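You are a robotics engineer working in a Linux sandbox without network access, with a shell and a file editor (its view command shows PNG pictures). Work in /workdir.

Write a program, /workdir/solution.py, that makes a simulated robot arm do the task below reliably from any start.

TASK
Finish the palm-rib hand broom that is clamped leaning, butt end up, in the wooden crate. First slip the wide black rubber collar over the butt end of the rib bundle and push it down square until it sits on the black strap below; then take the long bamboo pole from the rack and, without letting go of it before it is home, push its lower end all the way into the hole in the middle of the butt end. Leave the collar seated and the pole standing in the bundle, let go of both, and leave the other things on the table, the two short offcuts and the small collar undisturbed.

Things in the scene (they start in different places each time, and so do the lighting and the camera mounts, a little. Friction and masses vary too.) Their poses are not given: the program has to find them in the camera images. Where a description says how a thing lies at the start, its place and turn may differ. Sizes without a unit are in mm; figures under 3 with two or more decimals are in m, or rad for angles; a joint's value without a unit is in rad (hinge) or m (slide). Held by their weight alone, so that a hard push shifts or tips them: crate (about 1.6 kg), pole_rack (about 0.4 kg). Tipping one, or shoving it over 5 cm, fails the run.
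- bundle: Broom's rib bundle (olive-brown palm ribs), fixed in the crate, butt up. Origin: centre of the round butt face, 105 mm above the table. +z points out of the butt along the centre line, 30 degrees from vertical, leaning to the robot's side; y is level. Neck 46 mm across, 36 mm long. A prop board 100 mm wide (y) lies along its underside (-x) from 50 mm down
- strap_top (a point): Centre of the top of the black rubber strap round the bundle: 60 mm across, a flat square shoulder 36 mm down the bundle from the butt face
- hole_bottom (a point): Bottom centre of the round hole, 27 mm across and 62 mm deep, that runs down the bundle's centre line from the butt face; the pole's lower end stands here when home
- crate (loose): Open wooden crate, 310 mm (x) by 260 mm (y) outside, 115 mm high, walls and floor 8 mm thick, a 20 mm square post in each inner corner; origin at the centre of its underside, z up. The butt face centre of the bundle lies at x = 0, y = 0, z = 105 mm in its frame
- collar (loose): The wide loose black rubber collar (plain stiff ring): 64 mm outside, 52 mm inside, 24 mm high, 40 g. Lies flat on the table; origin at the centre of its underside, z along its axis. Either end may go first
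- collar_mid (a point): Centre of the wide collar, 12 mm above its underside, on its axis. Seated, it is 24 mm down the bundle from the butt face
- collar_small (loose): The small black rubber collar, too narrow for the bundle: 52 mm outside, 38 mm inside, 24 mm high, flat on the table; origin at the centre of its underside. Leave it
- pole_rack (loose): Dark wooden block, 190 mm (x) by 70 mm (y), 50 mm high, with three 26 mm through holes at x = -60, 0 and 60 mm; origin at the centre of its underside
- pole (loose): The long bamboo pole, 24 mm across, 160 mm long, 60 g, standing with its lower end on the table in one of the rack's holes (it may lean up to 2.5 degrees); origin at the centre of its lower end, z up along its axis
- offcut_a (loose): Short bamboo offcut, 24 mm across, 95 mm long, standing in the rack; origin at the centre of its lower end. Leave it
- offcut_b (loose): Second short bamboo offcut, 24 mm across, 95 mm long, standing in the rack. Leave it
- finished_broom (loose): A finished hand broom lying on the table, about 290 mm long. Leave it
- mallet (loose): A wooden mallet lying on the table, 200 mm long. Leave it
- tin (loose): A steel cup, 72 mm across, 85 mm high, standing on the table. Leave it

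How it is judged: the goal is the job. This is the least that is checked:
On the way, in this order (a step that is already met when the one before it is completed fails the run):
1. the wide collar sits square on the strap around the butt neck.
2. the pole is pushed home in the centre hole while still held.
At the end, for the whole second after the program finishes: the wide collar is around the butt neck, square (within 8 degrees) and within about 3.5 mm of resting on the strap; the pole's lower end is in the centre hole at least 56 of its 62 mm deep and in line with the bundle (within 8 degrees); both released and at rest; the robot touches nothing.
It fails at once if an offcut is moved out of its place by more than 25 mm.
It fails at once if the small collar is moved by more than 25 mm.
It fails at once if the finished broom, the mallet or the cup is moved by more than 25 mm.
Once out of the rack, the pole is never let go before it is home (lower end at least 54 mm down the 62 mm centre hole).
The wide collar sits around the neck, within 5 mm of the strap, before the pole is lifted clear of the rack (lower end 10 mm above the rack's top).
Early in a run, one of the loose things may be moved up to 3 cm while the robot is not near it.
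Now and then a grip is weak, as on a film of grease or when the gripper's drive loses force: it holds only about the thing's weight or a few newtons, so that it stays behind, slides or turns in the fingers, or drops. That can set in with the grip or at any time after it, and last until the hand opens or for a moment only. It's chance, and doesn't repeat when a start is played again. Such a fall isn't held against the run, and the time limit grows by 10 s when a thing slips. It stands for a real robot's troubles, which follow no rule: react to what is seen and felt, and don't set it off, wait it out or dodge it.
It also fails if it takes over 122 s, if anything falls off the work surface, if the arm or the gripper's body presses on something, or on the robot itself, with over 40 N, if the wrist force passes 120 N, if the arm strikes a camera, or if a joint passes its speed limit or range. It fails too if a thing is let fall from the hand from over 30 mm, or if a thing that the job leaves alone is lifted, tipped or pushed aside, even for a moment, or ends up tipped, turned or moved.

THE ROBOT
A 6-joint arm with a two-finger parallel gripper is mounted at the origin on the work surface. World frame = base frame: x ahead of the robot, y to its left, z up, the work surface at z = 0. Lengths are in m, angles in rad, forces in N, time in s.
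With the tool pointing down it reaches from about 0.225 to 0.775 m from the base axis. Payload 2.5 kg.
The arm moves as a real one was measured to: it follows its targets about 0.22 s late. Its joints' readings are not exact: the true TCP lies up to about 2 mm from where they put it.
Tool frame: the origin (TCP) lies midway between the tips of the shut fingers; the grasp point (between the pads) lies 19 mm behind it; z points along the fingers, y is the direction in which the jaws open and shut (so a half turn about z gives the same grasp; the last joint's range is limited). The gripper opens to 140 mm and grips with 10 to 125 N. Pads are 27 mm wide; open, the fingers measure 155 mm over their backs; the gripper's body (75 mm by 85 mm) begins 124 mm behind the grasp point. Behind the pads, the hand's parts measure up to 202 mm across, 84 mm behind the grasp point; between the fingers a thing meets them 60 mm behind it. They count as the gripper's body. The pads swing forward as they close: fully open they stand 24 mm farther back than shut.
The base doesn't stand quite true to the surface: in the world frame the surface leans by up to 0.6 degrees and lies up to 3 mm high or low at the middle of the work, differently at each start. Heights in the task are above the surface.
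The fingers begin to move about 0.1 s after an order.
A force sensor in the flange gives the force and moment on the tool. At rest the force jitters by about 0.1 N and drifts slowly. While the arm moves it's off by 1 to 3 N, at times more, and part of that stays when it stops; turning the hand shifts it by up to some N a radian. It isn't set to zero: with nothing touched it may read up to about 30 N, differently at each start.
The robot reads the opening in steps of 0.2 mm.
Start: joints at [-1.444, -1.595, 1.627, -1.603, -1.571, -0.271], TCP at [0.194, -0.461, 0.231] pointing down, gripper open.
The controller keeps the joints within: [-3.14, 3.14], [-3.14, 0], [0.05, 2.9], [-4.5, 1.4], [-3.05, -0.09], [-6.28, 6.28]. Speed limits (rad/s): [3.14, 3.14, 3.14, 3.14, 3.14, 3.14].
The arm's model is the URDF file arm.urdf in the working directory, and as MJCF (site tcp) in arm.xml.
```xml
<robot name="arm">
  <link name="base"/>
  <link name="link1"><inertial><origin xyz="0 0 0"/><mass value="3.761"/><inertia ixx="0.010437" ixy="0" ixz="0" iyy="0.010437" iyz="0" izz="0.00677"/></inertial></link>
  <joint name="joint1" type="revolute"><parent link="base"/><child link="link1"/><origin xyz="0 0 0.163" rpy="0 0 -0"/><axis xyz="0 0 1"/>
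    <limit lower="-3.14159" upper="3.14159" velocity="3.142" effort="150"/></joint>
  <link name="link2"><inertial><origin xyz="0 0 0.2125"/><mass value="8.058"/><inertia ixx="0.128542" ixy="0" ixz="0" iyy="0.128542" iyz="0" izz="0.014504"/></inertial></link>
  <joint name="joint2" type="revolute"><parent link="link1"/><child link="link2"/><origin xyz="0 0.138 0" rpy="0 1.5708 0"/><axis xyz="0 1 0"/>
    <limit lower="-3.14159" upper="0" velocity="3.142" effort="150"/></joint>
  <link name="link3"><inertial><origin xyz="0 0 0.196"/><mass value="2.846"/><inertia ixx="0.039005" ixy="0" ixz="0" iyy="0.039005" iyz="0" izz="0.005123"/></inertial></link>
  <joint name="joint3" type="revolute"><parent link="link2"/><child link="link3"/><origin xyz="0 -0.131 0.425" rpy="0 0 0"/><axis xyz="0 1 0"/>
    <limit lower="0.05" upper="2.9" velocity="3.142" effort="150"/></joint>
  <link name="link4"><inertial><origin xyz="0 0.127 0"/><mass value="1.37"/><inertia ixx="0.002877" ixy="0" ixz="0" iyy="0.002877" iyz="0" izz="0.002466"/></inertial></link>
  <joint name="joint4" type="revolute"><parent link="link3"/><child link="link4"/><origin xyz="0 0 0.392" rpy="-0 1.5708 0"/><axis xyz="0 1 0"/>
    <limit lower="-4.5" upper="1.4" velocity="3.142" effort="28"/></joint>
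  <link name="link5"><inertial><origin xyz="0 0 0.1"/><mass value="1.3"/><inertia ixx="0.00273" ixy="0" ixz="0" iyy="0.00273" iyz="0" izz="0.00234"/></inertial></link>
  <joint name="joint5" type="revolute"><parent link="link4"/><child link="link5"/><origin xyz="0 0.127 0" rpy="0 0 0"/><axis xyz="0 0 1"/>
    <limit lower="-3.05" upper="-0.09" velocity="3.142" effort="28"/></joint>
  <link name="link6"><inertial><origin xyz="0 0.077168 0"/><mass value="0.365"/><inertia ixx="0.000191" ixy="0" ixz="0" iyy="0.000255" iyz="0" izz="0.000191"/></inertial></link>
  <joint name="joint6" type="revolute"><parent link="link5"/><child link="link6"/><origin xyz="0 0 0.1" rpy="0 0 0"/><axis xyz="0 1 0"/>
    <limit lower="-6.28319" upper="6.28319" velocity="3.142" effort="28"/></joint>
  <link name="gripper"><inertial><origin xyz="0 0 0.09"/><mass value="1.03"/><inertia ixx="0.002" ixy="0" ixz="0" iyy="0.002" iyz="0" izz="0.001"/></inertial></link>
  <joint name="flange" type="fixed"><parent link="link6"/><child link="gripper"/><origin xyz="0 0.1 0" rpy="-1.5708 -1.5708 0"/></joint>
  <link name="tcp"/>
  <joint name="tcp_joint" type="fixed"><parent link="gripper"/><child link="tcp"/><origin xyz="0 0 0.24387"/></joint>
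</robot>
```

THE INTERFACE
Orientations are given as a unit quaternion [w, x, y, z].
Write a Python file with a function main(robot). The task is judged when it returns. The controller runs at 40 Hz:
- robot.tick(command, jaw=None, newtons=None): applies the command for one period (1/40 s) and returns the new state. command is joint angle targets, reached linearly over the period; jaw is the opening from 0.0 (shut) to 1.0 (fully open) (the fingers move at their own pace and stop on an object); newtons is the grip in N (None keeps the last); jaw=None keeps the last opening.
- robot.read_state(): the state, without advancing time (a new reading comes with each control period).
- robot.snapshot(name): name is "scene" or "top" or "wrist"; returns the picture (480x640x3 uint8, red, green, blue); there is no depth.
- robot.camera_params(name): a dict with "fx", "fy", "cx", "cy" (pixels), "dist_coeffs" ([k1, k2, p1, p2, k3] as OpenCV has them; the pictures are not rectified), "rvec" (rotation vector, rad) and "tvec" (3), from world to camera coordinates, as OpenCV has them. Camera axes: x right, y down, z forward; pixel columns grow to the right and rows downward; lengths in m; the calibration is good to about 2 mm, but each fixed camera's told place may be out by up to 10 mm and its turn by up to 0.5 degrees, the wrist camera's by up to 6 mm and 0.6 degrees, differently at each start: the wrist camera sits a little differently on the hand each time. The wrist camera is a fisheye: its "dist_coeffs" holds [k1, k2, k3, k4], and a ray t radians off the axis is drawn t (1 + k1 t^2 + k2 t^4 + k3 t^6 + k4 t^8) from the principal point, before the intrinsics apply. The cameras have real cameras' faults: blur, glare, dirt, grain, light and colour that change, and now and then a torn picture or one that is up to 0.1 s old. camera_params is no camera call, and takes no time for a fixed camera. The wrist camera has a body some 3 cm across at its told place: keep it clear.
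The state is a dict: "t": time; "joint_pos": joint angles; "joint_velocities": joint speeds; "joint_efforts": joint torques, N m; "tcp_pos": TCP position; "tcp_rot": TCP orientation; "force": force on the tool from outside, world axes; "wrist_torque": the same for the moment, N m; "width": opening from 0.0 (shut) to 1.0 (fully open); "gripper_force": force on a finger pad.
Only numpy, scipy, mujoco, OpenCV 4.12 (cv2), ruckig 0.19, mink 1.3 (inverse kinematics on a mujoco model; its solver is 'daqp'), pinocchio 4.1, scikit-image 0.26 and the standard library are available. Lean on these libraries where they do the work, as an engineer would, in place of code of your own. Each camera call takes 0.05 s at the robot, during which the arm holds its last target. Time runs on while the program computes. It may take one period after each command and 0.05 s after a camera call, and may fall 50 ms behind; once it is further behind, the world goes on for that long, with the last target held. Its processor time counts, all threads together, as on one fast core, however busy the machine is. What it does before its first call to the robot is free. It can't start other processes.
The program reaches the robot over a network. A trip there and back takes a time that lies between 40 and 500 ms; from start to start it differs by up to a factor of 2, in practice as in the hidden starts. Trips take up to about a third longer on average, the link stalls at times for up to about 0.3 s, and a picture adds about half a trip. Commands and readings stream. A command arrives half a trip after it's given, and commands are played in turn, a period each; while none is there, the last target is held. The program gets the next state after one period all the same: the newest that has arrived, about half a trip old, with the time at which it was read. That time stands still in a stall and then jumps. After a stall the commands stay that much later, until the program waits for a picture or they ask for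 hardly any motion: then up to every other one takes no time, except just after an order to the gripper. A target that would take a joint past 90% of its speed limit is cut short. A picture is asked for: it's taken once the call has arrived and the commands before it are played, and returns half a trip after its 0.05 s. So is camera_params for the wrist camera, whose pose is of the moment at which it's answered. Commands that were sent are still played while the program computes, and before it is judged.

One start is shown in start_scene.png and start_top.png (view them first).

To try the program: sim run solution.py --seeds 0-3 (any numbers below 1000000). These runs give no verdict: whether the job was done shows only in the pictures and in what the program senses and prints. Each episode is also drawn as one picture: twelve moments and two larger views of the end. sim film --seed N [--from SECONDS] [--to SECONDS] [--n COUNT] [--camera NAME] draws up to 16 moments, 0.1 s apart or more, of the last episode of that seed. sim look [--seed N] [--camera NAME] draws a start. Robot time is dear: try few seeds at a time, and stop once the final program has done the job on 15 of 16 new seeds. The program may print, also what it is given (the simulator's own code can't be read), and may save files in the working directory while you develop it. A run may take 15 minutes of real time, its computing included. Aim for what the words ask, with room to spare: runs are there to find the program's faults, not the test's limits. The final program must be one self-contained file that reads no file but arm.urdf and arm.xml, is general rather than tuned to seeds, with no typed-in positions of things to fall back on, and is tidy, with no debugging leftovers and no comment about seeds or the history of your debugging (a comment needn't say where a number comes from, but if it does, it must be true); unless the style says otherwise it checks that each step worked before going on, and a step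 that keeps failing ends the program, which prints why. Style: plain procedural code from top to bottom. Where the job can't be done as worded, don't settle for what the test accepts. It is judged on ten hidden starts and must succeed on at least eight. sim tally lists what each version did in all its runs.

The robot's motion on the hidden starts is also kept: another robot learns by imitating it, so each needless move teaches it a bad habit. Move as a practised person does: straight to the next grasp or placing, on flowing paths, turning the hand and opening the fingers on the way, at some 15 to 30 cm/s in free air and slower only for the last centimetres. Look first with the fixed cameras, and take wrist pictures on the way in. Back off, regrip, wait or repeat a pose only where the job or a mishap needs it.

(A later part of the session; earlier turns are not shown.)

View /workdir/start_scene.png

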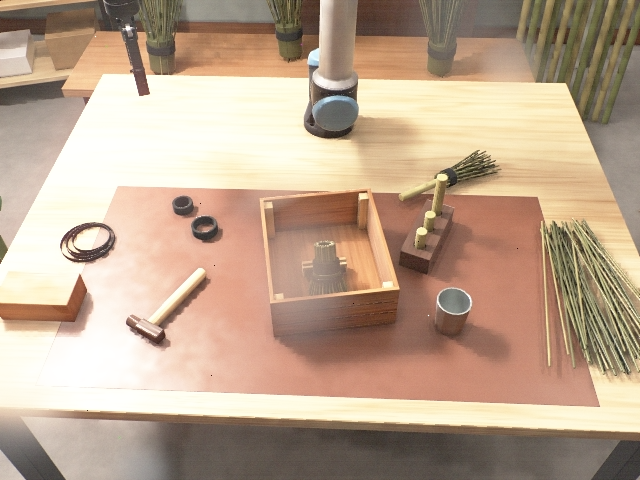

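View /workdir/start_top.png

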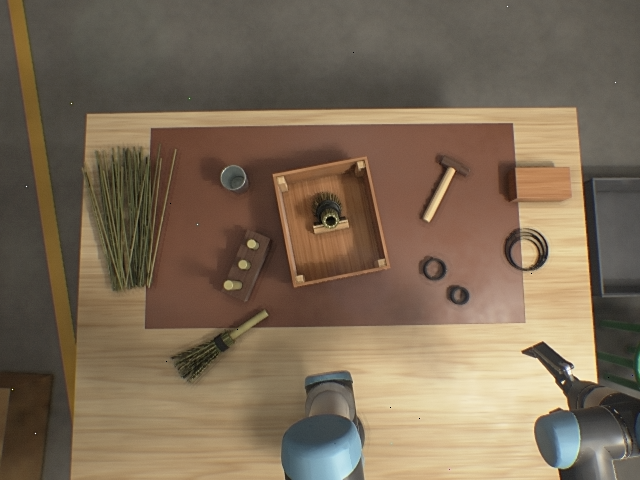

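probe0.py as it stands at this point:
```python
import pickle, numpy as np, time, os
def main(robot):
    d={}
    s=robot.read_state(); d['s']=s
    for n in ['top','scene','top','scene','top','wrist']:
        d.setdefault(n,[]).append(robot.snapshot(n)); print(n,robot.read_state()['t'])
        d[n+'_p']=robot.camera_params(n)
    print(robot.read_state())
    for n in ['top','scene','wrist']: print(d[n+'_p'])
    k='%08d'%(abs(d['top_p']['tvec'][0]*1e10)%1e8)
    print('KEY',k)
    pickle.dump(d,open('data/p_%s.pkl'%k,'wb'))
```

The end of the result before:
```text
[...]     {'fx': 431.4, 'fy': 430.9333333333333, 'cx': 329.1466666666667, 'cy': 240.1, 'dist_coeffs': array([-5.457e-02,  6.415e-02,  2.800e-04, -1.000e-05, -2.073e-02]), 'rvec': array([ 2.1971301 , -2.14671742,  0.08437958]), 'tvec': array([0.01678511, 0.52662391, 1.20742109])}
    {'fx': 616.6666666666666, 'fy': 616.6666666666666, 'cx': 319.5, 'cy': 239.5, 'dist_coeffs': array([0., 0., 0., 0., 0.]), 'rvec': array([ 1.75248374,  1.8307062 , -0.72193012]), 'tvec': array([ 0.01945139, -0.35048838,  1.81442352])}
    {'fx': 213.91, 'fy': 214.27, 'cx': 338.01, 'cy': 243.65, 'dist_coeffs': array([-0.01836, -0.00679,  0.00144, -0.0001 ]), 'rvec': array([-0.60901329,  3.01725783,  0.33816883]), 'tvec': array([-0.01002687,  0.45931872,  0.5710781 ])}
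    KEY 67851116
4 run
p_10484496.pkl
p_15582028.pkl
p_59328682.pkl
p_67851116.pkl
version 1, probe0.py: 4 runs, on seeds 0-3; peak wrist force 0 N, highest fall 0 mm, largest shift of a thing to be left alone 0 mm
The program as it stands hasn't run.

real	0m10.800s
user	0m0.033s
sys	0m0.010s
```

```bash
cd /workdir; cat > t.py <<'E'
import pickle,numpy as np,cv2
from scipy.spatial.transform import Rotation as R
np.set_printoptions(precision=4,suppress=True)
ks=['10484496','59328682','15582028','67851116']
W=[]
for k in ks:
    d=pickle.load(open(f'data/p_{k}.pkl','rb'))
    for n in ['top','scene','wrist']:
        p=d[n+'_p'];Rc=R.from_rotvec(p['rvec']).as_matrix();c=-Rc.T@p['tvec'];print(n,c,Rc[2])
    s=d['s'];Rt=R.from_quat(s['tcp_rot'],scalar_first=True).as_matrix()
    print(Rt.T@(c-s['tcp_pos']));print(Rt.T@Rc.T)
    W.append(d['wrist'][0][:,:,::-1])
print(Rt)
cv2.imwrite('looks/w.png',np.vstack([np.hstack(W[:2]),np.hstack(W[2:])]))
d=pickle.load(open(f'data/p_{ks[3]}.pkl','rb'))
cv2.imwrite('looks/z.png',np.vstack([cv2.resize(d['top'][0][150:320,200:500,::-1],None,fx=4,fy=4,interpolation=cv2.INTER_CUBIC),cv2.resize(d['scene'][0][160:330,200:500,::-1],None,fx=4,fy=4,interpolation=cv2.INTER_CUBIC)]))
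E
python t.py
```

View /workdir/looks/w.png

View /workdir/looks/z.png

```text
top [0.4264 0.002  1.2273] [ 0.1022  0.0028 -0.9948]
scene [1.4815 0.0553 1.1054] [-0.6857 -0.0225 -0.7275]
wrist [ 0.214  -0.5332  0.4551] [-0.0867  0.2039 -0.9751]
[ 0.0744  0.0093 -0.224 ]
[[ 0.0006 -0.9752 -0.2215]
 [ 1.      0.0004  0.001 ]
 [-0.0009 -0.2215  0.9752]]
top [0.4141 0.0216 1.2434] [ 0.1039  0.0028 -0.9946]
scene [1.4945 0.0418 1.0524] [-0.7008 -0.0081 -0.7133]
wrist [ 0.214  -0.5332  0.4551] [-0.0867  0.2039 -0.9751]
[ 0.0744  0.0093 -0.2239]
[[ 0.0006 -0.9751 -0.2215]
 [ 1.      0.0004  0.001 ]
 [-0.0009 -0.2215  0.9751]]
top [0.4165 0.0273 1.2516] [ 0.111  -0.0168 -0.9937]
scene [1.4974 0.0633 1.0859] [-0.686  -0.0368 -0.7266]
wrist [ 0.214  -0.5332  0.4551] [-0.0867  0.2039 -0.9751]
[ 0.0744  0.0093 -0.2239]
[[ 0.0006 -0.9752 -0.2215]
 [ 1.      0.0004  0.001 ]
 [-0.0009 -0.2215  0.9752]]
top [0.4189 0.0158 1.2489] [ 0.0871  0.0107 -0.9961]
scene [1.489  0.0532 1.0933] [-0.6785 -0.0342 -0.7338]
wrist [ 0.214  -0.5332  0.4551] [-0.0867  0.2039 -0.9751]
[ 0.0744  0.0093 -0.2239]
[[ 0.0006 -0.9751 -0.2216]
 [ 1.      0.0004  0.001 ]
 [-0.0009 -0.2216  0.9751]]
[[ 0.3874 -0.9219  0.    ]
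 [-0.9219 -0.3874 -0.    ]
 [ 0.     -0.     -1.    ]]
```

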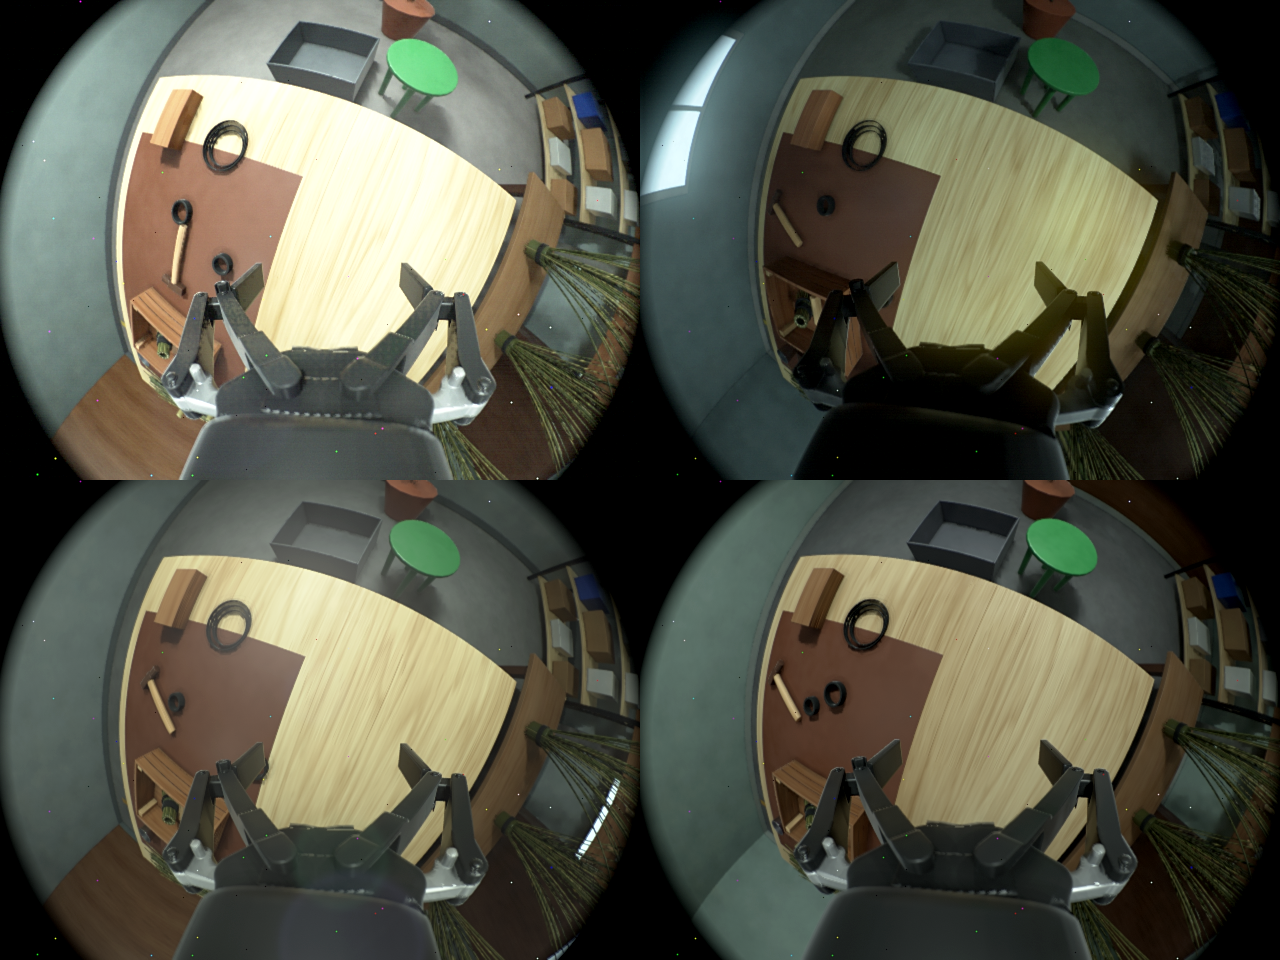

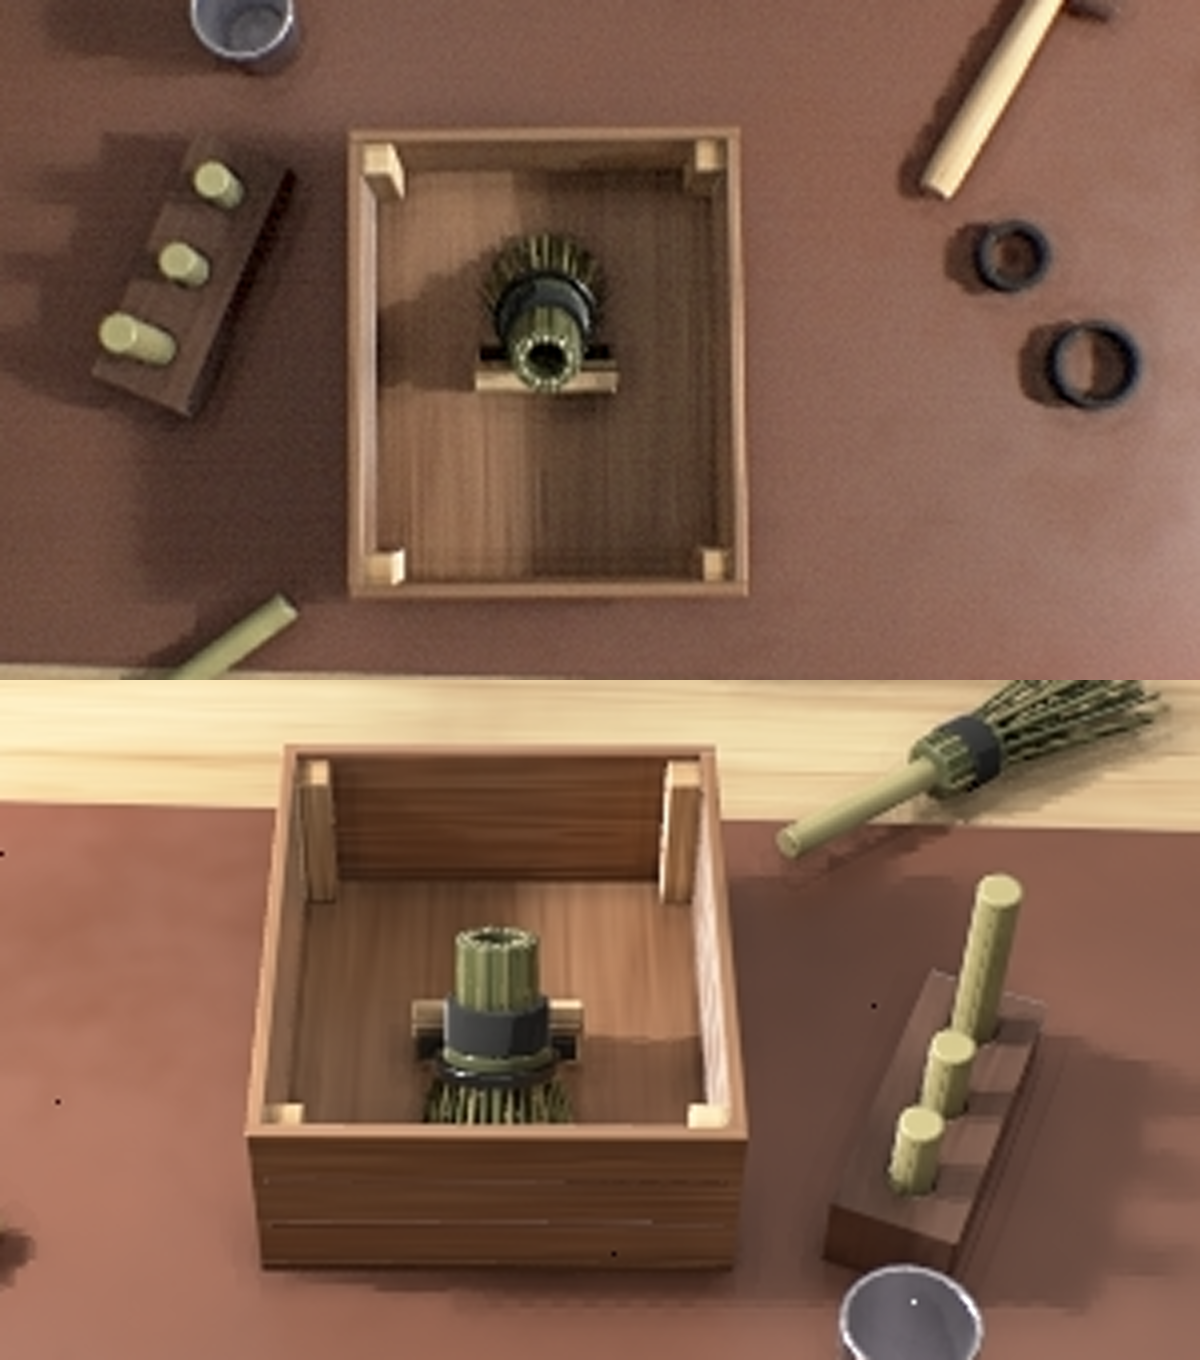

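```bash
cd /workdir; i=0; for k in 10484496 59328682 15582028 67851116; do mv data/p_$k.pkl data/s$i.pkl; i=$((i+1)); done
cat > probe0.py <<'E'
import pickle
def main(robot):
    d={'s':robot.read_state()}
    for n in ['top','scene']:
        d[n+'_p']=robot.camera_params(n)
    pickle.dump(d,open('data/p.pkl','wb'))
E
for s in $(seq 4 39); do sim run probe0.py --seeds $s | head -1; a=$(sim look --seed $s --camera top|cut -d' ' -f2); b=$(sim look --seed $s --camera scene|cut -d' ' -f2); c=$(sim look --seed $s --camera wrist|cut -d' ' -f2)
python -c "
import pickle,cv2,os
d=pickle.load(open('data/p.pkl','rb'));d['wrist_p']=pickle.load(open('data/s0.pkl','rb'))['wrist_p']
for n,f in zip(['top','scene','wrist'],['$a','$b','$c']): d[n]=[cv2.imread(f)[:,:,::-1].copy()]
pickle.dump(d,open('data/s$s.pkl','wb'))"; done | tail -3
python -c "
import cv2,numpy as np,pickle
D=[pickle.load(open(f'data/s{i}.pkl','rb')) for i in range(40)]
I=[d['top'][0][90:400,90:570,::-1] for d in D[12:32]]
cv2.imwrite('looks/m.png',np.vstack([np.hstack(I[i:i+4]) for i in range(0,20,4)]))
I=[cv2.resize(d['wrist'][0][240:440,180:490,::-1],None,fx=4,fy=4,interpolation=cv2.INTER_CUBIC) for d in D[4:6]]
cv2.imwrite('looks/z.png',np.vstack(I))"
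```

View /workdir/looks/m.png

View /workdir/looks/z.png

```text
seed 37: ran (1.3 s)
seed 38: ran (1.3 s)
seed 39: ran (1.3 s)
```

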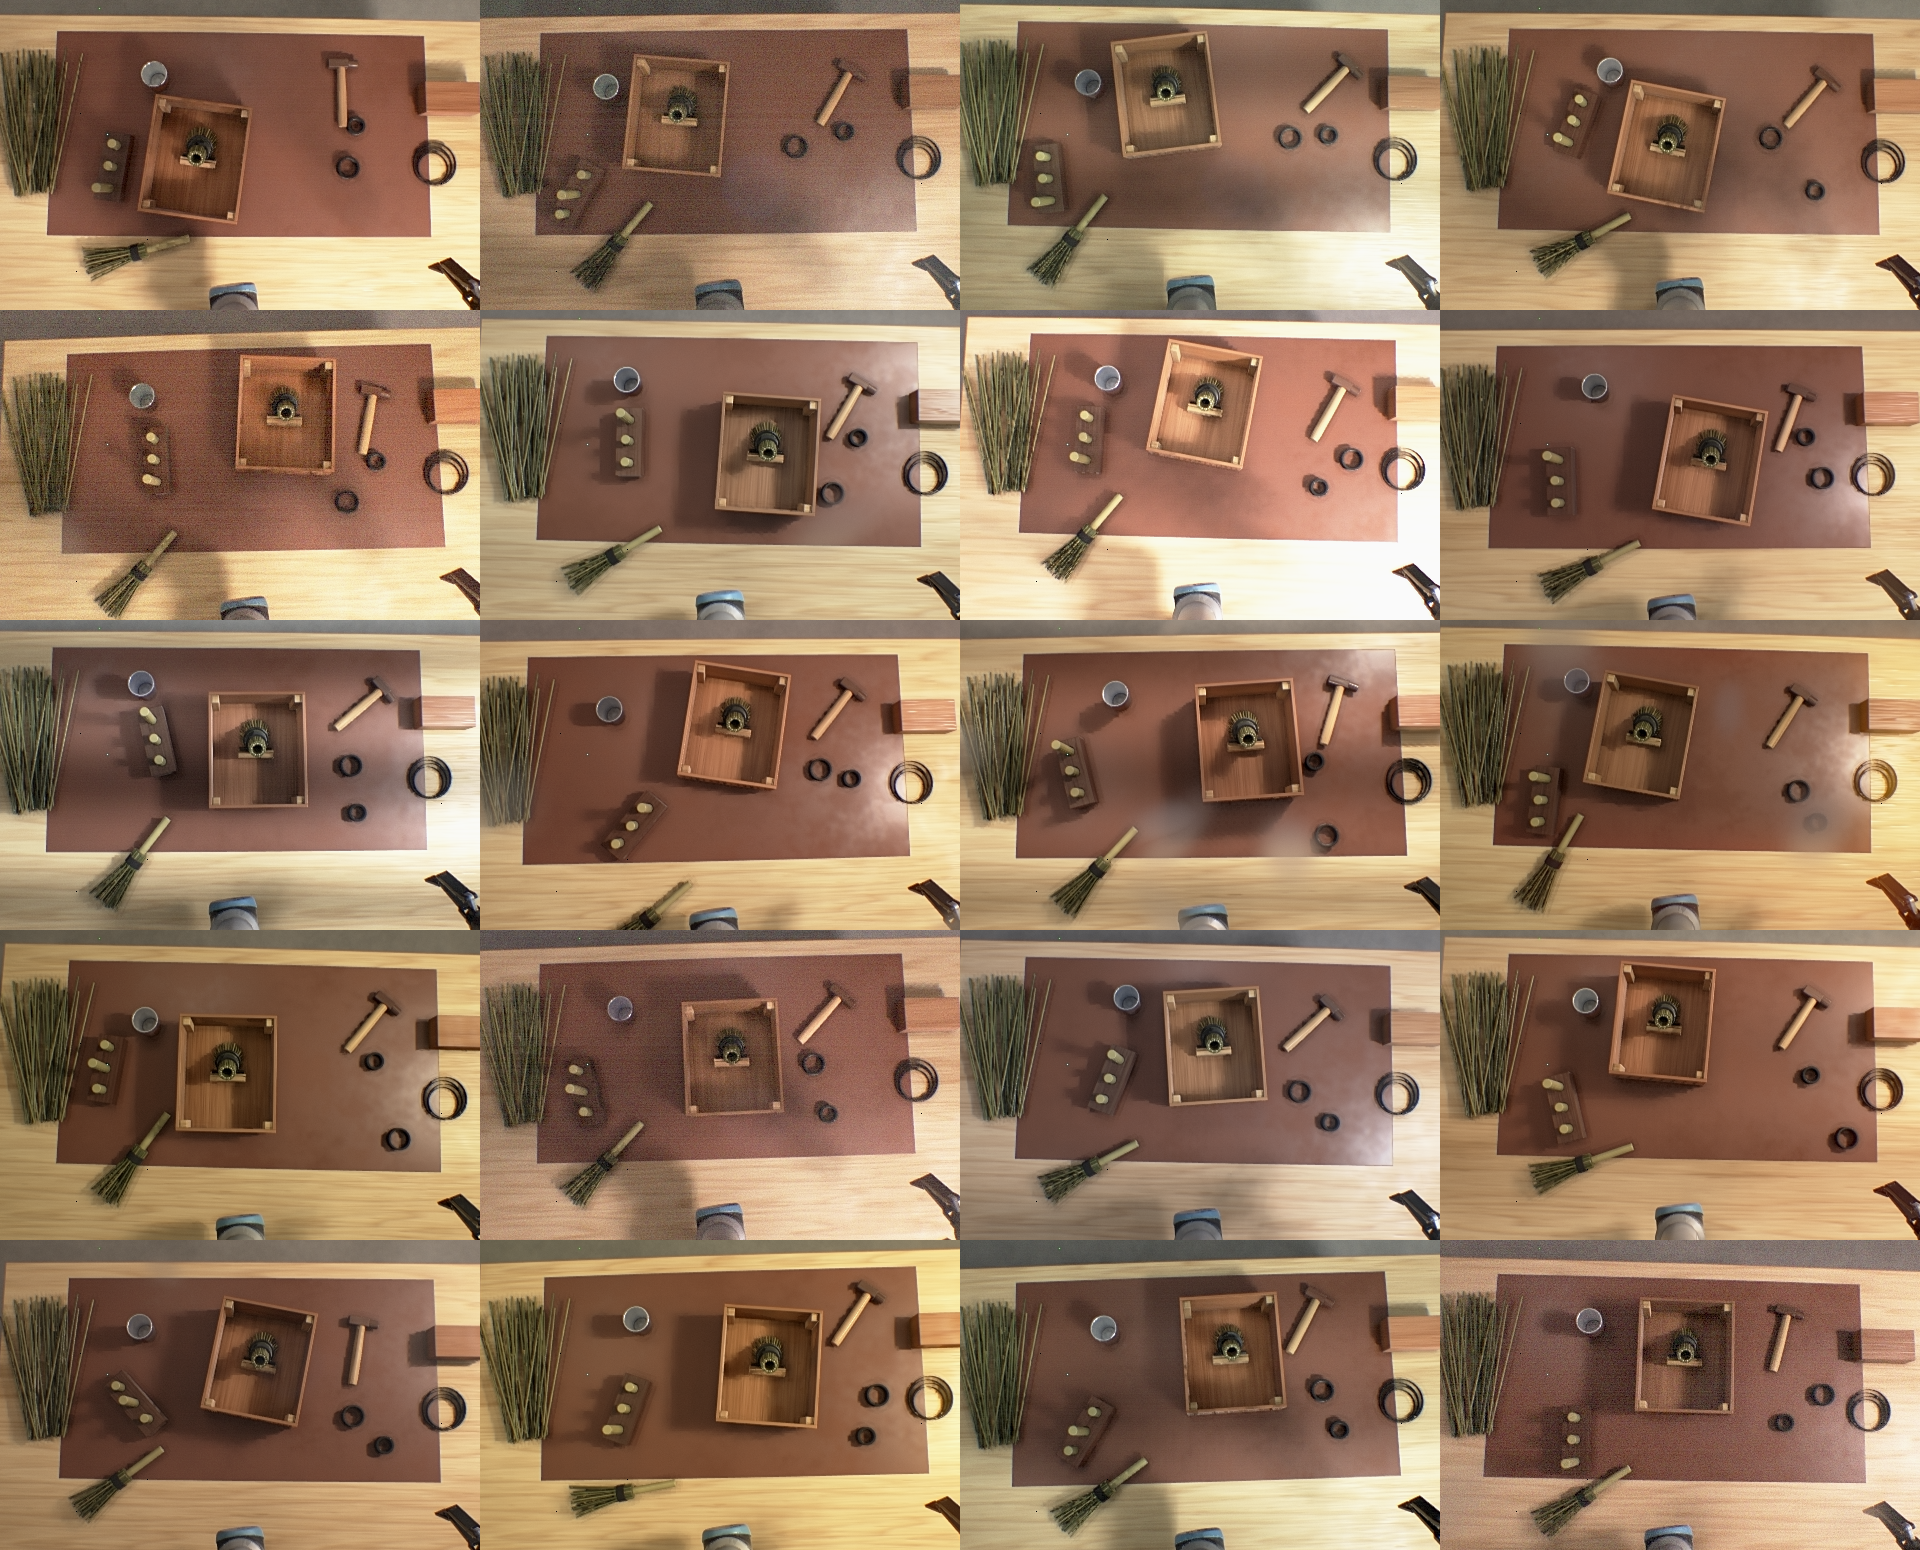

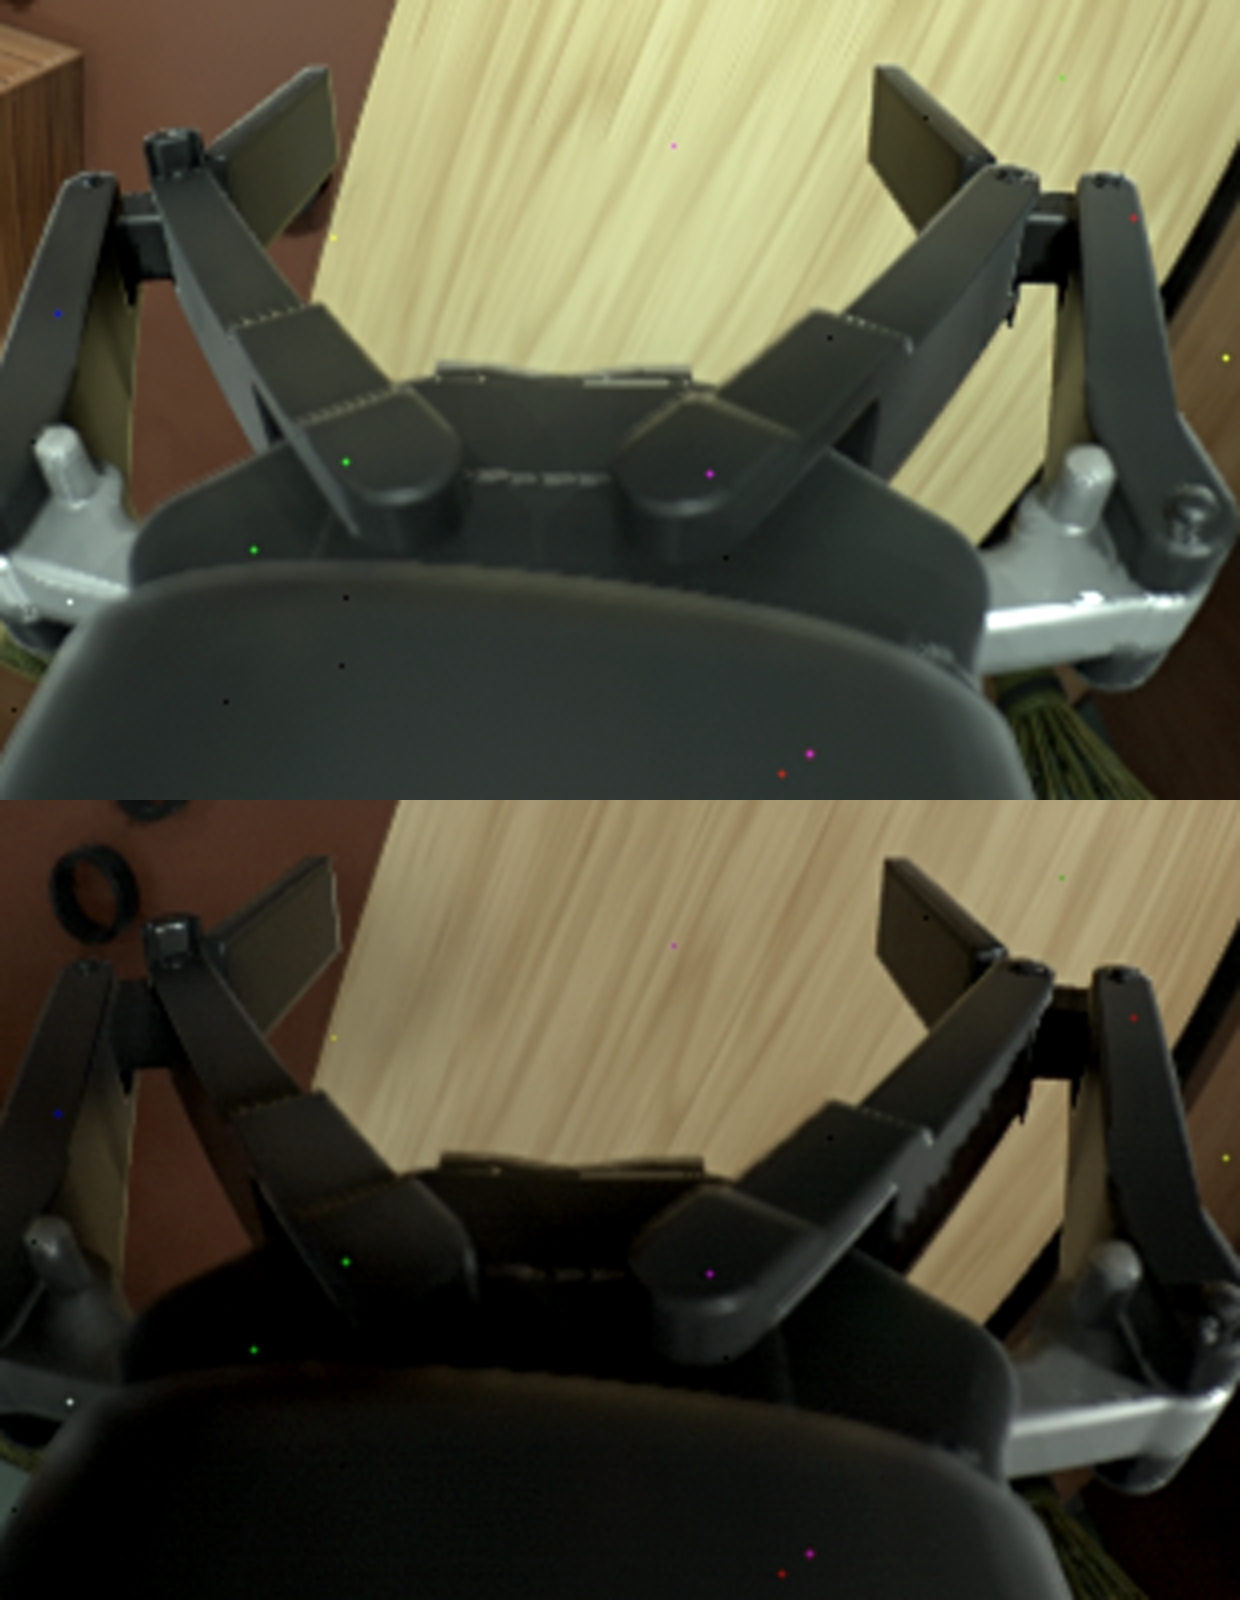

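```bash
cd /workdir; cat > t.py <<'E'
import cv2,numpy as np,pickle
from scipy.spatial.transform import Rotation as R
D=[pickle.load(open(f'data/s{i}.pkl','rb')) for i in range(40)]
M=np.median([d['wrist'][0].astype(float)/d['wrist'][0][200:300,300:380].mean()*200 for d in D],0).clip(0,255).astype(np.uint8)
S=6;x0,y0=180,250
I=cv2.resize(M[y0:400,x0:490,::-1],None,fx=S,fy=S,interpolation=cv2.INTER_CUBIC)
d=D[0];p=d['wrist_p'];s=d['s'];Rt=R.from_quat(s['tcp_rot'],scalar_first=True).as_matrix()
P=np.array([[x,y,-.024] for x in(-.0135,.0135) for y in (-.0775,-.07,.07,.0775)])@Rt.T+s['tcp_pos']
K=np.array([[p['fx'],0,p['cx']],[0,p['fy'],p['cy']],[0,0,1]])
u=cv2.fisheye.projectPoints(P[None],p['rvec'],p['tvec'],K,p['dist_coeffs'])[0][0];print(u)
for a in u: cv2.circle(I,tuple(((a-[x0,y0]+.5)*S).astype(int)),3,(0,0,255),-1)
for x in range(180,490,10):
  cv2.putText(I,str(x),(int((x-x0+.5)*S)-12,12),0,.4,(255,0,0))
  for y in range(250,400,10): cv2.circle(I,(int((x-x0+.5)*S),int((y-y0+.5)*S)),1,(255,128,0),-1); cv2.putText(I,str(y),(0,int((y-y0+.5)*S)+4),0,.4,(255,255,0))
cv2.imwrite('looks/z.png',I)
E
python t.py
```

View /workdir/looks/z.png

```text
[[256.70733075 282.41381851]
 [263.10375005 282.73616697]
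 [396.01780585 283.48025994]
 [402.77495904 283.21798543]
 [253.81678437 258.27251606]
 [260.39323086 258.40526842]
 [398.22954972 258.74298239]
 [405.20628137 258.63746563]]
```

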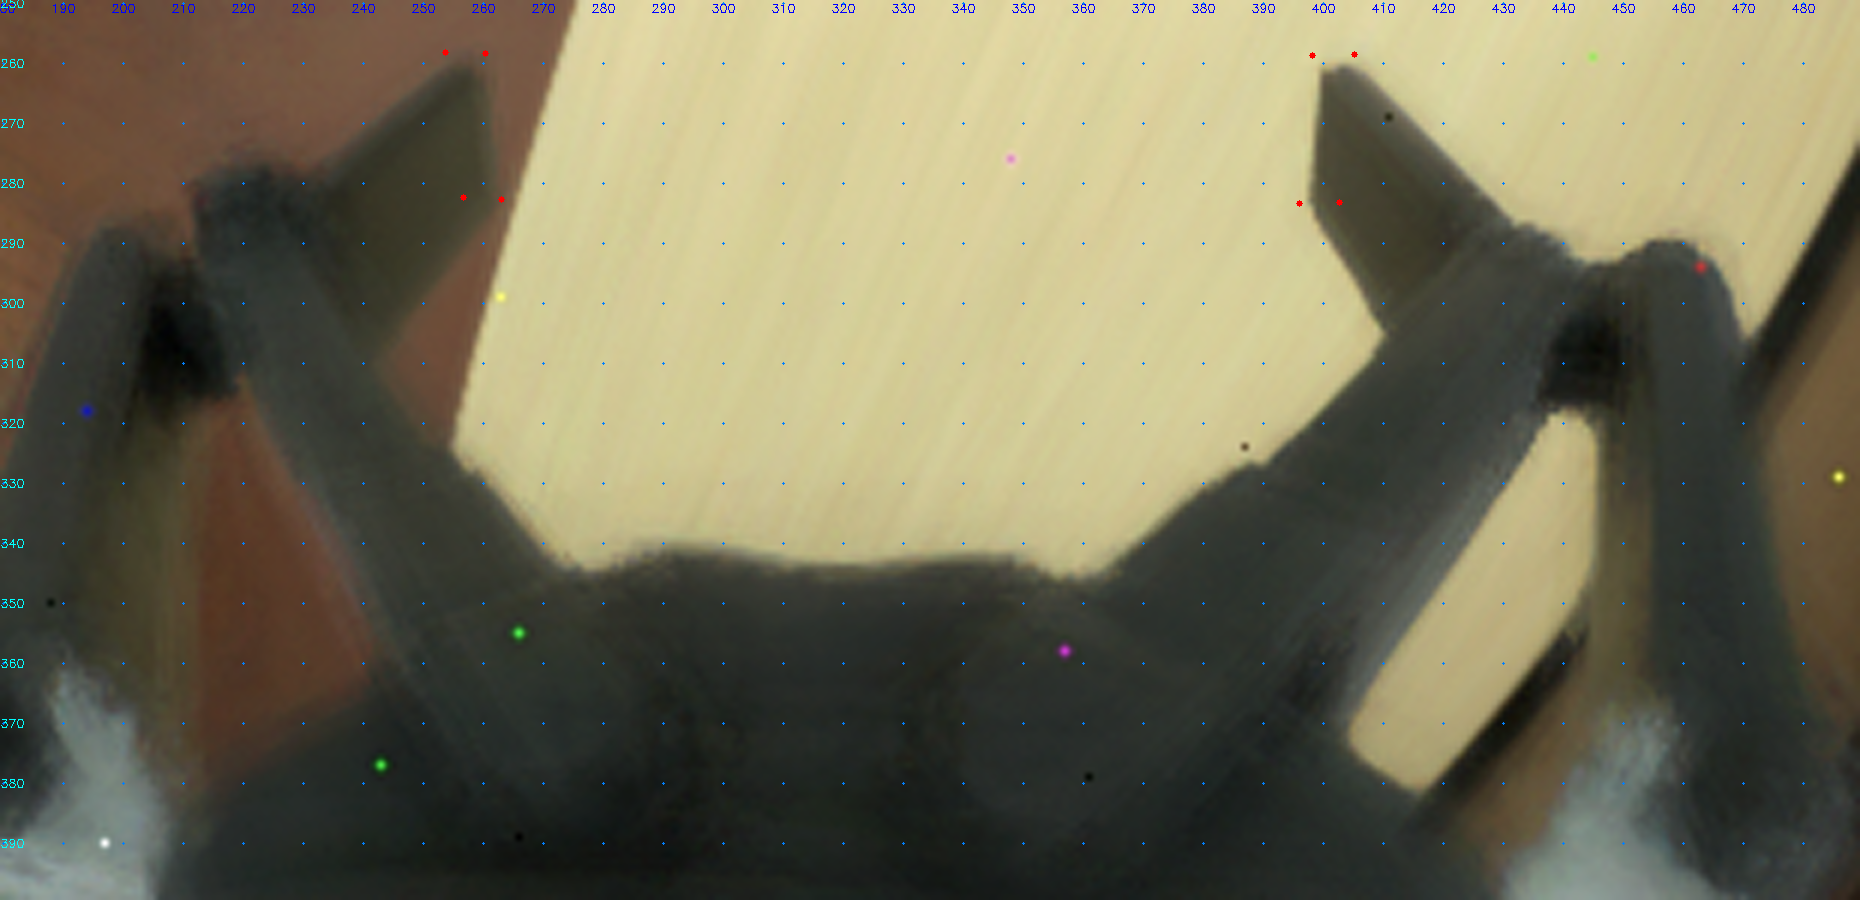

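```bash
cd /workdir; cat > p_vis.py <<'E'

# ---------------------------------------------------------------- geometry

def unit(v):
    return v / np.maximum(np.linalg.norm(v, axis=-1, keepdims=True), 1e-12)


def turn(rotvec):
    return Rotation.from_rotvec(rotvec).as_matrix()


def heading(yaw):
    return np.array([np.cos(yaw), np.sin(yaw), 0.0])


def across(v, axis):
    """The part of v that is square to the unit vector axis."""
    return v - np.multiply.outer(v @ axis, axis)


def spokes(axis, count):
    """Unit vectors spread evenly around axis."""
    u = unit(np.cross(axis, np.eye(3)[np.argmin(np.abs(axis))]))
    angles = np.linspace(0, 2 * np.pi, count, endpoint=False)
    return np.outer(np.cos(angles), u) + np.outer(np.sin(angles), np.cross(axis, u))


# ---------------------------------------------------------------- pictures
# A view is a picture with its camera: "rot" (camera to world), "pos", "K" and "dist".

def make_view(picture, params):
    rot = turn(params["rvec"]).T
    smooth = cv2.medianBlur(picture, 3)
    hot = cv2.absdiff(picture, smooth).max(axis=2, keepdims=True) > 60
    return {"image": np.where(hot, smooth, picture).astype(np.float32),
            "rot": rot, "pos": -rot @ params["tvec"], "dist": np.asarray(params["dist_coeffs"], float),
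            "K": np.array([[params["fx"], 0, params["cx"]], [0, params["fy"], params["cy"]], [0, 0, 1]])}


def lens(view):
    return cv2.fisheye if len(view["dist"]) == 4 else cv2


def project(view, points):
    local = (np.reshape(points, (-1, 1, 3)) - view["pos"]) @ view["rot"]
    return lens(view).projectPoints(local, np.zeros(3), np.zeros(3), view["K"], view["dist"])[0].reshape(-1, 2)


def sample(image, pixels):
    return cv2.remap(image, pixels.astype(np.float32), None, cv2.INTER_CUBIC, borderMode=cv2.BORDER_REPLICATE)


def plan(view, centre, half, step, axes=np.eye(3)):
    """The picture redrawn on a square of the plane through centre; columns run along the first of axes."""
    count = 2 * round(half / step) + 1
    corner = centre - (count // 2) * step * (axes[:, 0] + axes[:, 1])
    to_camera = view["rot"].T @ np.column_stack([step * axes[:, 0], step * axes[:, 1], corner - view["pos"]])
    maps = lens(view).initUndistortRectifyMap(view["K"], view["dist"], np.linalg.inv(to_camera), np.eye(3),
                                              (count, count), cv2.CV_32FC1)
    return cv2.remap(view["image"], *maps, cv2.INTER_LINEAR, borderMode=cv2.BORDER_REPLICATE)


def plan_peak(score, centre, step, axes=np.eye(3)):
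    """The place and value of the highest score on a plan."""
    _, value, _, cell = cv2.minMaxLoc(score)
    return centre + axes[:, :2] @ (np.array(cell) - len(score) // 2) * step, value


# ---------------------------------------------------------------- fitting outlines to edges
# An outline is an array of rows (point, tangent, lighter side); a zero side means that either may be lighter.

def line_outline(start, end, count, side=(0, 0, 0)):
    points = np.linspace(start, end, count)
    return np.stack(np.broadcast_arrays(points, unit(points[-1] - points[0]), side), axis=1)


def circle_outline(centre, axis, radius, outward, lighter_outside):
    return np.stack([centre + radius * outward, np.cross(axis, outward), lighter_outside * outward], axis=1)


def placed(outline, pos, rot):
    moved = outline @ rot.T
    moved[:, 0] += pos
    return moved


def find_edges(view, outline, reach, tint):
    """For each outline point the best edge within reach pixels: its place, normal and clearness (0 to 1)."""
    pixels = project(view, outline[:, 0])
    along = unit(project(view, outline[:, 0] + 1e-4 * outline[:, 1]) - pixels)
    normal = along[:, ::-1] * [1, -1]
    side = np.sign(np.sum(normal * (project(view, outline[:, 0] + 1e-4 * outline[:, 2]) - pixels), axis=1))
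    offsets = np.arange(-reach - 1, reach + 1.01, 0.25)
    line = pixels[:, None] + offsets[:, None] * normal[:, None]
    colour = sum(sample(view["image"], line + k * along[:, None]) for k in (-1, 0, 1)) / 3
    slope = 4 * gaussian_filter1d(colour, 2.0, axis=1, order=1, mode="nearest")
    strength = np.where(side[:, None] == 0, np.linalg.norm(slope, axis=2) / 3 ** 0.5, side[:, None] * (slope @ tint))
    strength = strength / (colour.mean(axis=(1, 2))[:, None] + 20)
    before, here, after = strength[:, :-2], strength[:, 1:-1], strength[:, 2:]
    peaks = np.where((here > before) & (here >= after), here, 0).clip(0)
    pick = np.arange(len(pixels)), np.argmax(peaks * np.exp(-(offsets[1:-1] / reach) ** 2), axis=1)
    bend = np.minimum(before[pick] - 2 * here[pick] + after[pick], -1e-9)
    offset = offsets[1:-1][pick[1]] + 0.25 * np.clip(0.5 * (before[pick] - after[pick]) / bend, -1, 1)
    return pixels + offset[:, None] * normal, normal, peaks[pick] ** 2 / (peaks[pick] ** 2 + 0.04 ** 2)


def fit_outline(view, model, guess, spread, reaches, tint=GREY, start=None):
    """Fit model(x), an outline, to the picture, with x expected within about spread of guess.

    Returns x and the share of the outline that lies on clear edges."""
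    guess, spread = np.asarray(guess, float), np.asarray(spread, float)
    x = np.array(guess if start is None else start, float)
    for reach in reaches:
        edges, normal, clear = find_edges(view, model(x), reach, tint)

        def misfit(y):
            return np.sum((project(view, model(y)[:, 0]) - edges) * normal, axis=1)

        error = misfit(x)
        slopes = approx_fprime(x, misfit, 1e-6) * spread
        step, left = np.zeros(len(x)), error
        for _ in range(6):
            weight = clear / (1 + (left / (0.3 * reach)) ** 2) / EDGE_NOISE ** 2
            step = -np.linalg.solve(slopes.T * weight @ slopes + np.eye(len(x)),
                                    slopes.T @ (weight * error) + (x - guess) / spread)
            left = error + slopes @ step
        x = x + step * spread
    return x, float(np.mean(clear * np.exp(-(left / 0.8) ** 2)))
E
cat > p_head0.py <<'E'
import cv2, numpy as np, pickle, time
from scipy.ndimage import gaussian_filter1d
from scipy.optimize import approx_fprime, least_squares
from scipy.spatial.transform import Rotation
GREY=np.ones(3)/3; EDGE_NOISE=0.7
np.set_printoptions(precision=2,suppress=True,linewidth=170)
E
cat > hand.py <<'E'
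exec(open('p_head0.py').read()+open('p_vis.py').read())
D=[pickle.load(open(f'data/s{i}.pkl','rb')) for i in range(40)]
V=[]
for d in D:
    v=make_view(d['wrist'][0],d['wrist_p']);s=D[0]['s'];Rt=Rotation.from_quat(s['tcp_rot'],scalar_first=True).as_matrix()
    v['pos']=Rt.T@(v['pos']-s['tcp_pos']);v['rot']=Rt.T@v['rot'];V.append(v)
def bp(u,x):
    n=cv2.fisheye.undistortPoints(np.array([[u]],float),v['K'],v['dist'])[0,0];r=v['rot']@[*n,1]
    return v['pos']+r*(x-v['pos'][0])/r[0]
S=[(bp((399.6,264),.009),bp((398.2,280),-.009),(0,0,1)),
(bp((409,264),.0125),bp((428,283),.0125),(1,0,0)),
(bp((400,287.5),-.0125),bp((408,301),-.0125),(-1,0,0)),
(bp((407,311),.0135),bp((394,323.5),.0135),(0,0,1)),
(bp((381,330),.019),bp((368,341),.019),(0,0,1)),
(bp((433,326),-.0135),bp((409,361),-.0135),(-1,0,0)),
(bp((345,342.3),0.0),bp((335,342.8),0.0),(0,0,1)),
]
S=np.array(S)
def outl(S):
    o=np.concatenate([line_outline(a,b,8,s) for a,b,s in S]);return np.concatenate([o,o*[1,-1,1]])
def mod(o,v):
    return lambda x: placed(o,v['pos']-turn(-x[3:])@(v['pos']+x[:3]),turn(-x[3:]))
sp=np.array([.003]*3+[.005]*3);RED=np.array([1.,0,0])
for it in range(6):
    o=outl(S);F=[fit_outline(v,mod(o,v),np.zeros(6),sp,(10,6,3,2,1.5),RED) for v in V]
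    X=np.array([f[0] for f in F]);print(X.mean(0)*1e3,X.std(0)*1e3,np.mean([f[1] for f in F]),np.min([f[1] for f in F]))
    E=[find_edges(v,mod(o,v)(x),2,RED) for v,x in zip(V,X)]
    def un(p):
        T=S.copy();T[:,:2]+=p[:len(S)*6].reshape(-1,2,3)*1e-3;return T,X+p[len(S)*6:].reshape(-1,6)*sp
    if it==0:S0=S.copy()
    def res(p):
        T,Y=un(p);o=outl(T)
        r=[np.sum((project(v,mod(o,v)(y)[:,0])-e[0])*e[1],1) for v,y,e in zip(V,Y,E)]
        r=np.concatenate([np.sign(a)*np.sqrt(np.log1p((a/.3)**2)*e[2]) for a,e in zip(r,E)])
        return np.r_[r,(Y/sp).ravel(),(T-S0)[:,:2].ravel()/.003]
    if it<3:
        from scipy.sparse import lil_matrix
        n=len(S)*6;m=len(o);J=lil_matrix((40*m+240+n,n+240));J[:,:n]=1
        for i in range(40):J[i*m:(i+1)*m,n+6*i:n+6*i+6]=1;J[40*m+6*i:40*m+6*i+6,n+6*i:n+6*i+6]=1
        S,_=un(least_squares(res,np.zeros(n+240),jac_sparsity=J,diff_step=None,max_nfev=30).x)
    else:break
print(S[:,:2].reshape(-1,6)*1e3);print(np.c_[X*1e3,[f[1] for f in F]]);np.save('data/S.npy',S)
E
time python hand.py
```

```text
[ 0.4  -1.15 -1.41 -3.38 -0.96 -0.6 ] [2.62 2.07 2.41 2.87 2.73 3.33] 0.7220751908408622 0.6263845211040786
[ 0.16 -0.37  0.18 -0.74 -0.71  1.45] [2.64 2.29 2.48 3.78 2.62 3.7 ] 0.8549116045163722 0.7980599626119272
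[ 0.05 -0.37  0.1  -0.78  0.03  1.4 ] [2.66 2.29 2.48 3.83 2.73 3.69] 0.8479952935949082 0.7830186702504841
[ 0.03 -0.49  0.12 -0.88  0.2   0.64] [2.67 2.2  2.45 4.11 3.03 4.15] 0.8417863105214103 0.5654654297056407
[[   9.26   70.21  -26.25   -8.79   69.92  -27.09]
 [   9.1    81.21  -40.07   12.2    77.91  -85.95]
 [ -10.31   68.75  -35.87  -10.26   68.64  -64.74]
 [  10.83   44.68 -124.89   10.67   38.41 -131.92]
 [  15.74   24.83 -147.84   16.     18.69 -155.19]
 [ -13.7    77.28 -104.54  -13.32   49.53 -137.47]
 [   4.26   14.79 -137.19    3.9    14.88 -136.61]]
[[ 2.86 -3.34  1.11 -7.47  0.52  3.44  0.8 ]
 [ 1.37  3.54  0.4  -1.53  0.93  1.32  0.9 ]
 [ 3.38 -1.19 -1.38  1.85  2.1  -1.52  0.82]
 [-0.97 -1.09  1.83 -4.18  2.5   3.56  0.89]
 [-2.21 -0.61 -5.05 -3.17  1.18  6.63  0.82]
 [-5.18 -2.24 -2.52 -0.3  -0.88 -4.71  0.8 ]
 [-0.64 -2.38  3.62 -1.26  4.17  3.73  0.86]
 [-0.8   2.03  0.57  2.44  4.33  8.46  0.86]
 [ 0.7   2.04  0.61  5.28  2.27 -2.76  0.85]
 [-0.09 -2.84  1.48 -0.81 -3.53  3.38  0.83]
 [ 2.61  3.1  -3.64 -3.21  1.47  4.48  0.88]
 [ 3.61 -1.33 -2.67  6.01  2.26  0.9   0.84]
 [-2.71 -0.97  3.54 -5.15  0.8  -3.39  0.91]
 [-0.13 -3.17  2.76  3.1  -3.91 -1.27  0.87]
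 [ 2.13 -2.58  0.63 -5.3  -1.07  1.5   0.83]
 [-2.27  4.47  3.01 -2.31  5.68 -2.84  0.85]
 [ 2.22  0.52  2.61  0.56  2.57 -0.51  0.94]
 [-3.97  0.84  3.42  4.69  0.99 -3.67  0.84]
 [ 2.68 -1.86  3.58 -2.37  1.62 -2.63  0.83]
 [ 1.43  1.98 -0.11 -2.36 -4.28 -3.46  0.87]
 [-1.49 -1.05  1.69 -2.47  4.81  0.87  0.82]
 [-2.51  0.33  1.17  6.    0.37  2.86  0.87]
 [ 1.66 -0.64 -2.35  1.79 -1.05  6.99  0.86]
 [ 0.56 -0.88  4.25  3.37  3.45 -2.21  0.85]
 [-4.28  1.72 -0.66 -6.4  -4.43 -5.87  0.57]
 [ 2.27  2.49  0.43 -6.91 -3.42  2.59  0.9 ]
 [ 3.66 -0.34  0.66 -5.56  3.56 -3.38  0.83]
 [-0.64 -3.38 -2.44  3.25 -1.65  5.25  0.84]
 [-2.85  2.46 -2.29  2.63 -4.07  0.72  0.84]
 [ 2.89 -0.95  2.37 -3.65 -0.32  9.82  0.8 ]
 [ 3.2  -1.72 -2.39 -7.41 -6.22 -0.71  0.88]
 [-3.93 -4.22  0.12  6.43  2.34 -3.2   0.82]
 [-1.3  -0.64  2.04 -2.57  1.98 -7.51  0.83]
 [-5.88 -1.57 -1.07 -3.7  -1.55 -5.26  0.74]
 [ 3.29  2.85  0.1   4.87 -0.94  4.77  0.87]
 [ 2.94 -2.45 -4.51 -7.21 -0.72  5.05  0.85]
 [-0.67 -3.03 -2.86 -3.29 -4.81  3.49  0.8 ]
 [ 1.59  1.55 -4.07  3.85 -4.73  1.26  0.87]
 [ 1.79 -2.23  1.41 -2.59  1.75 -4.24  0.89]
 [-3.21 -2.93 -0.72 -0.17  4.02  3.74  0.85]]

real	0m18.725s
user	0m18.649s
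sys	0m0.434s
```

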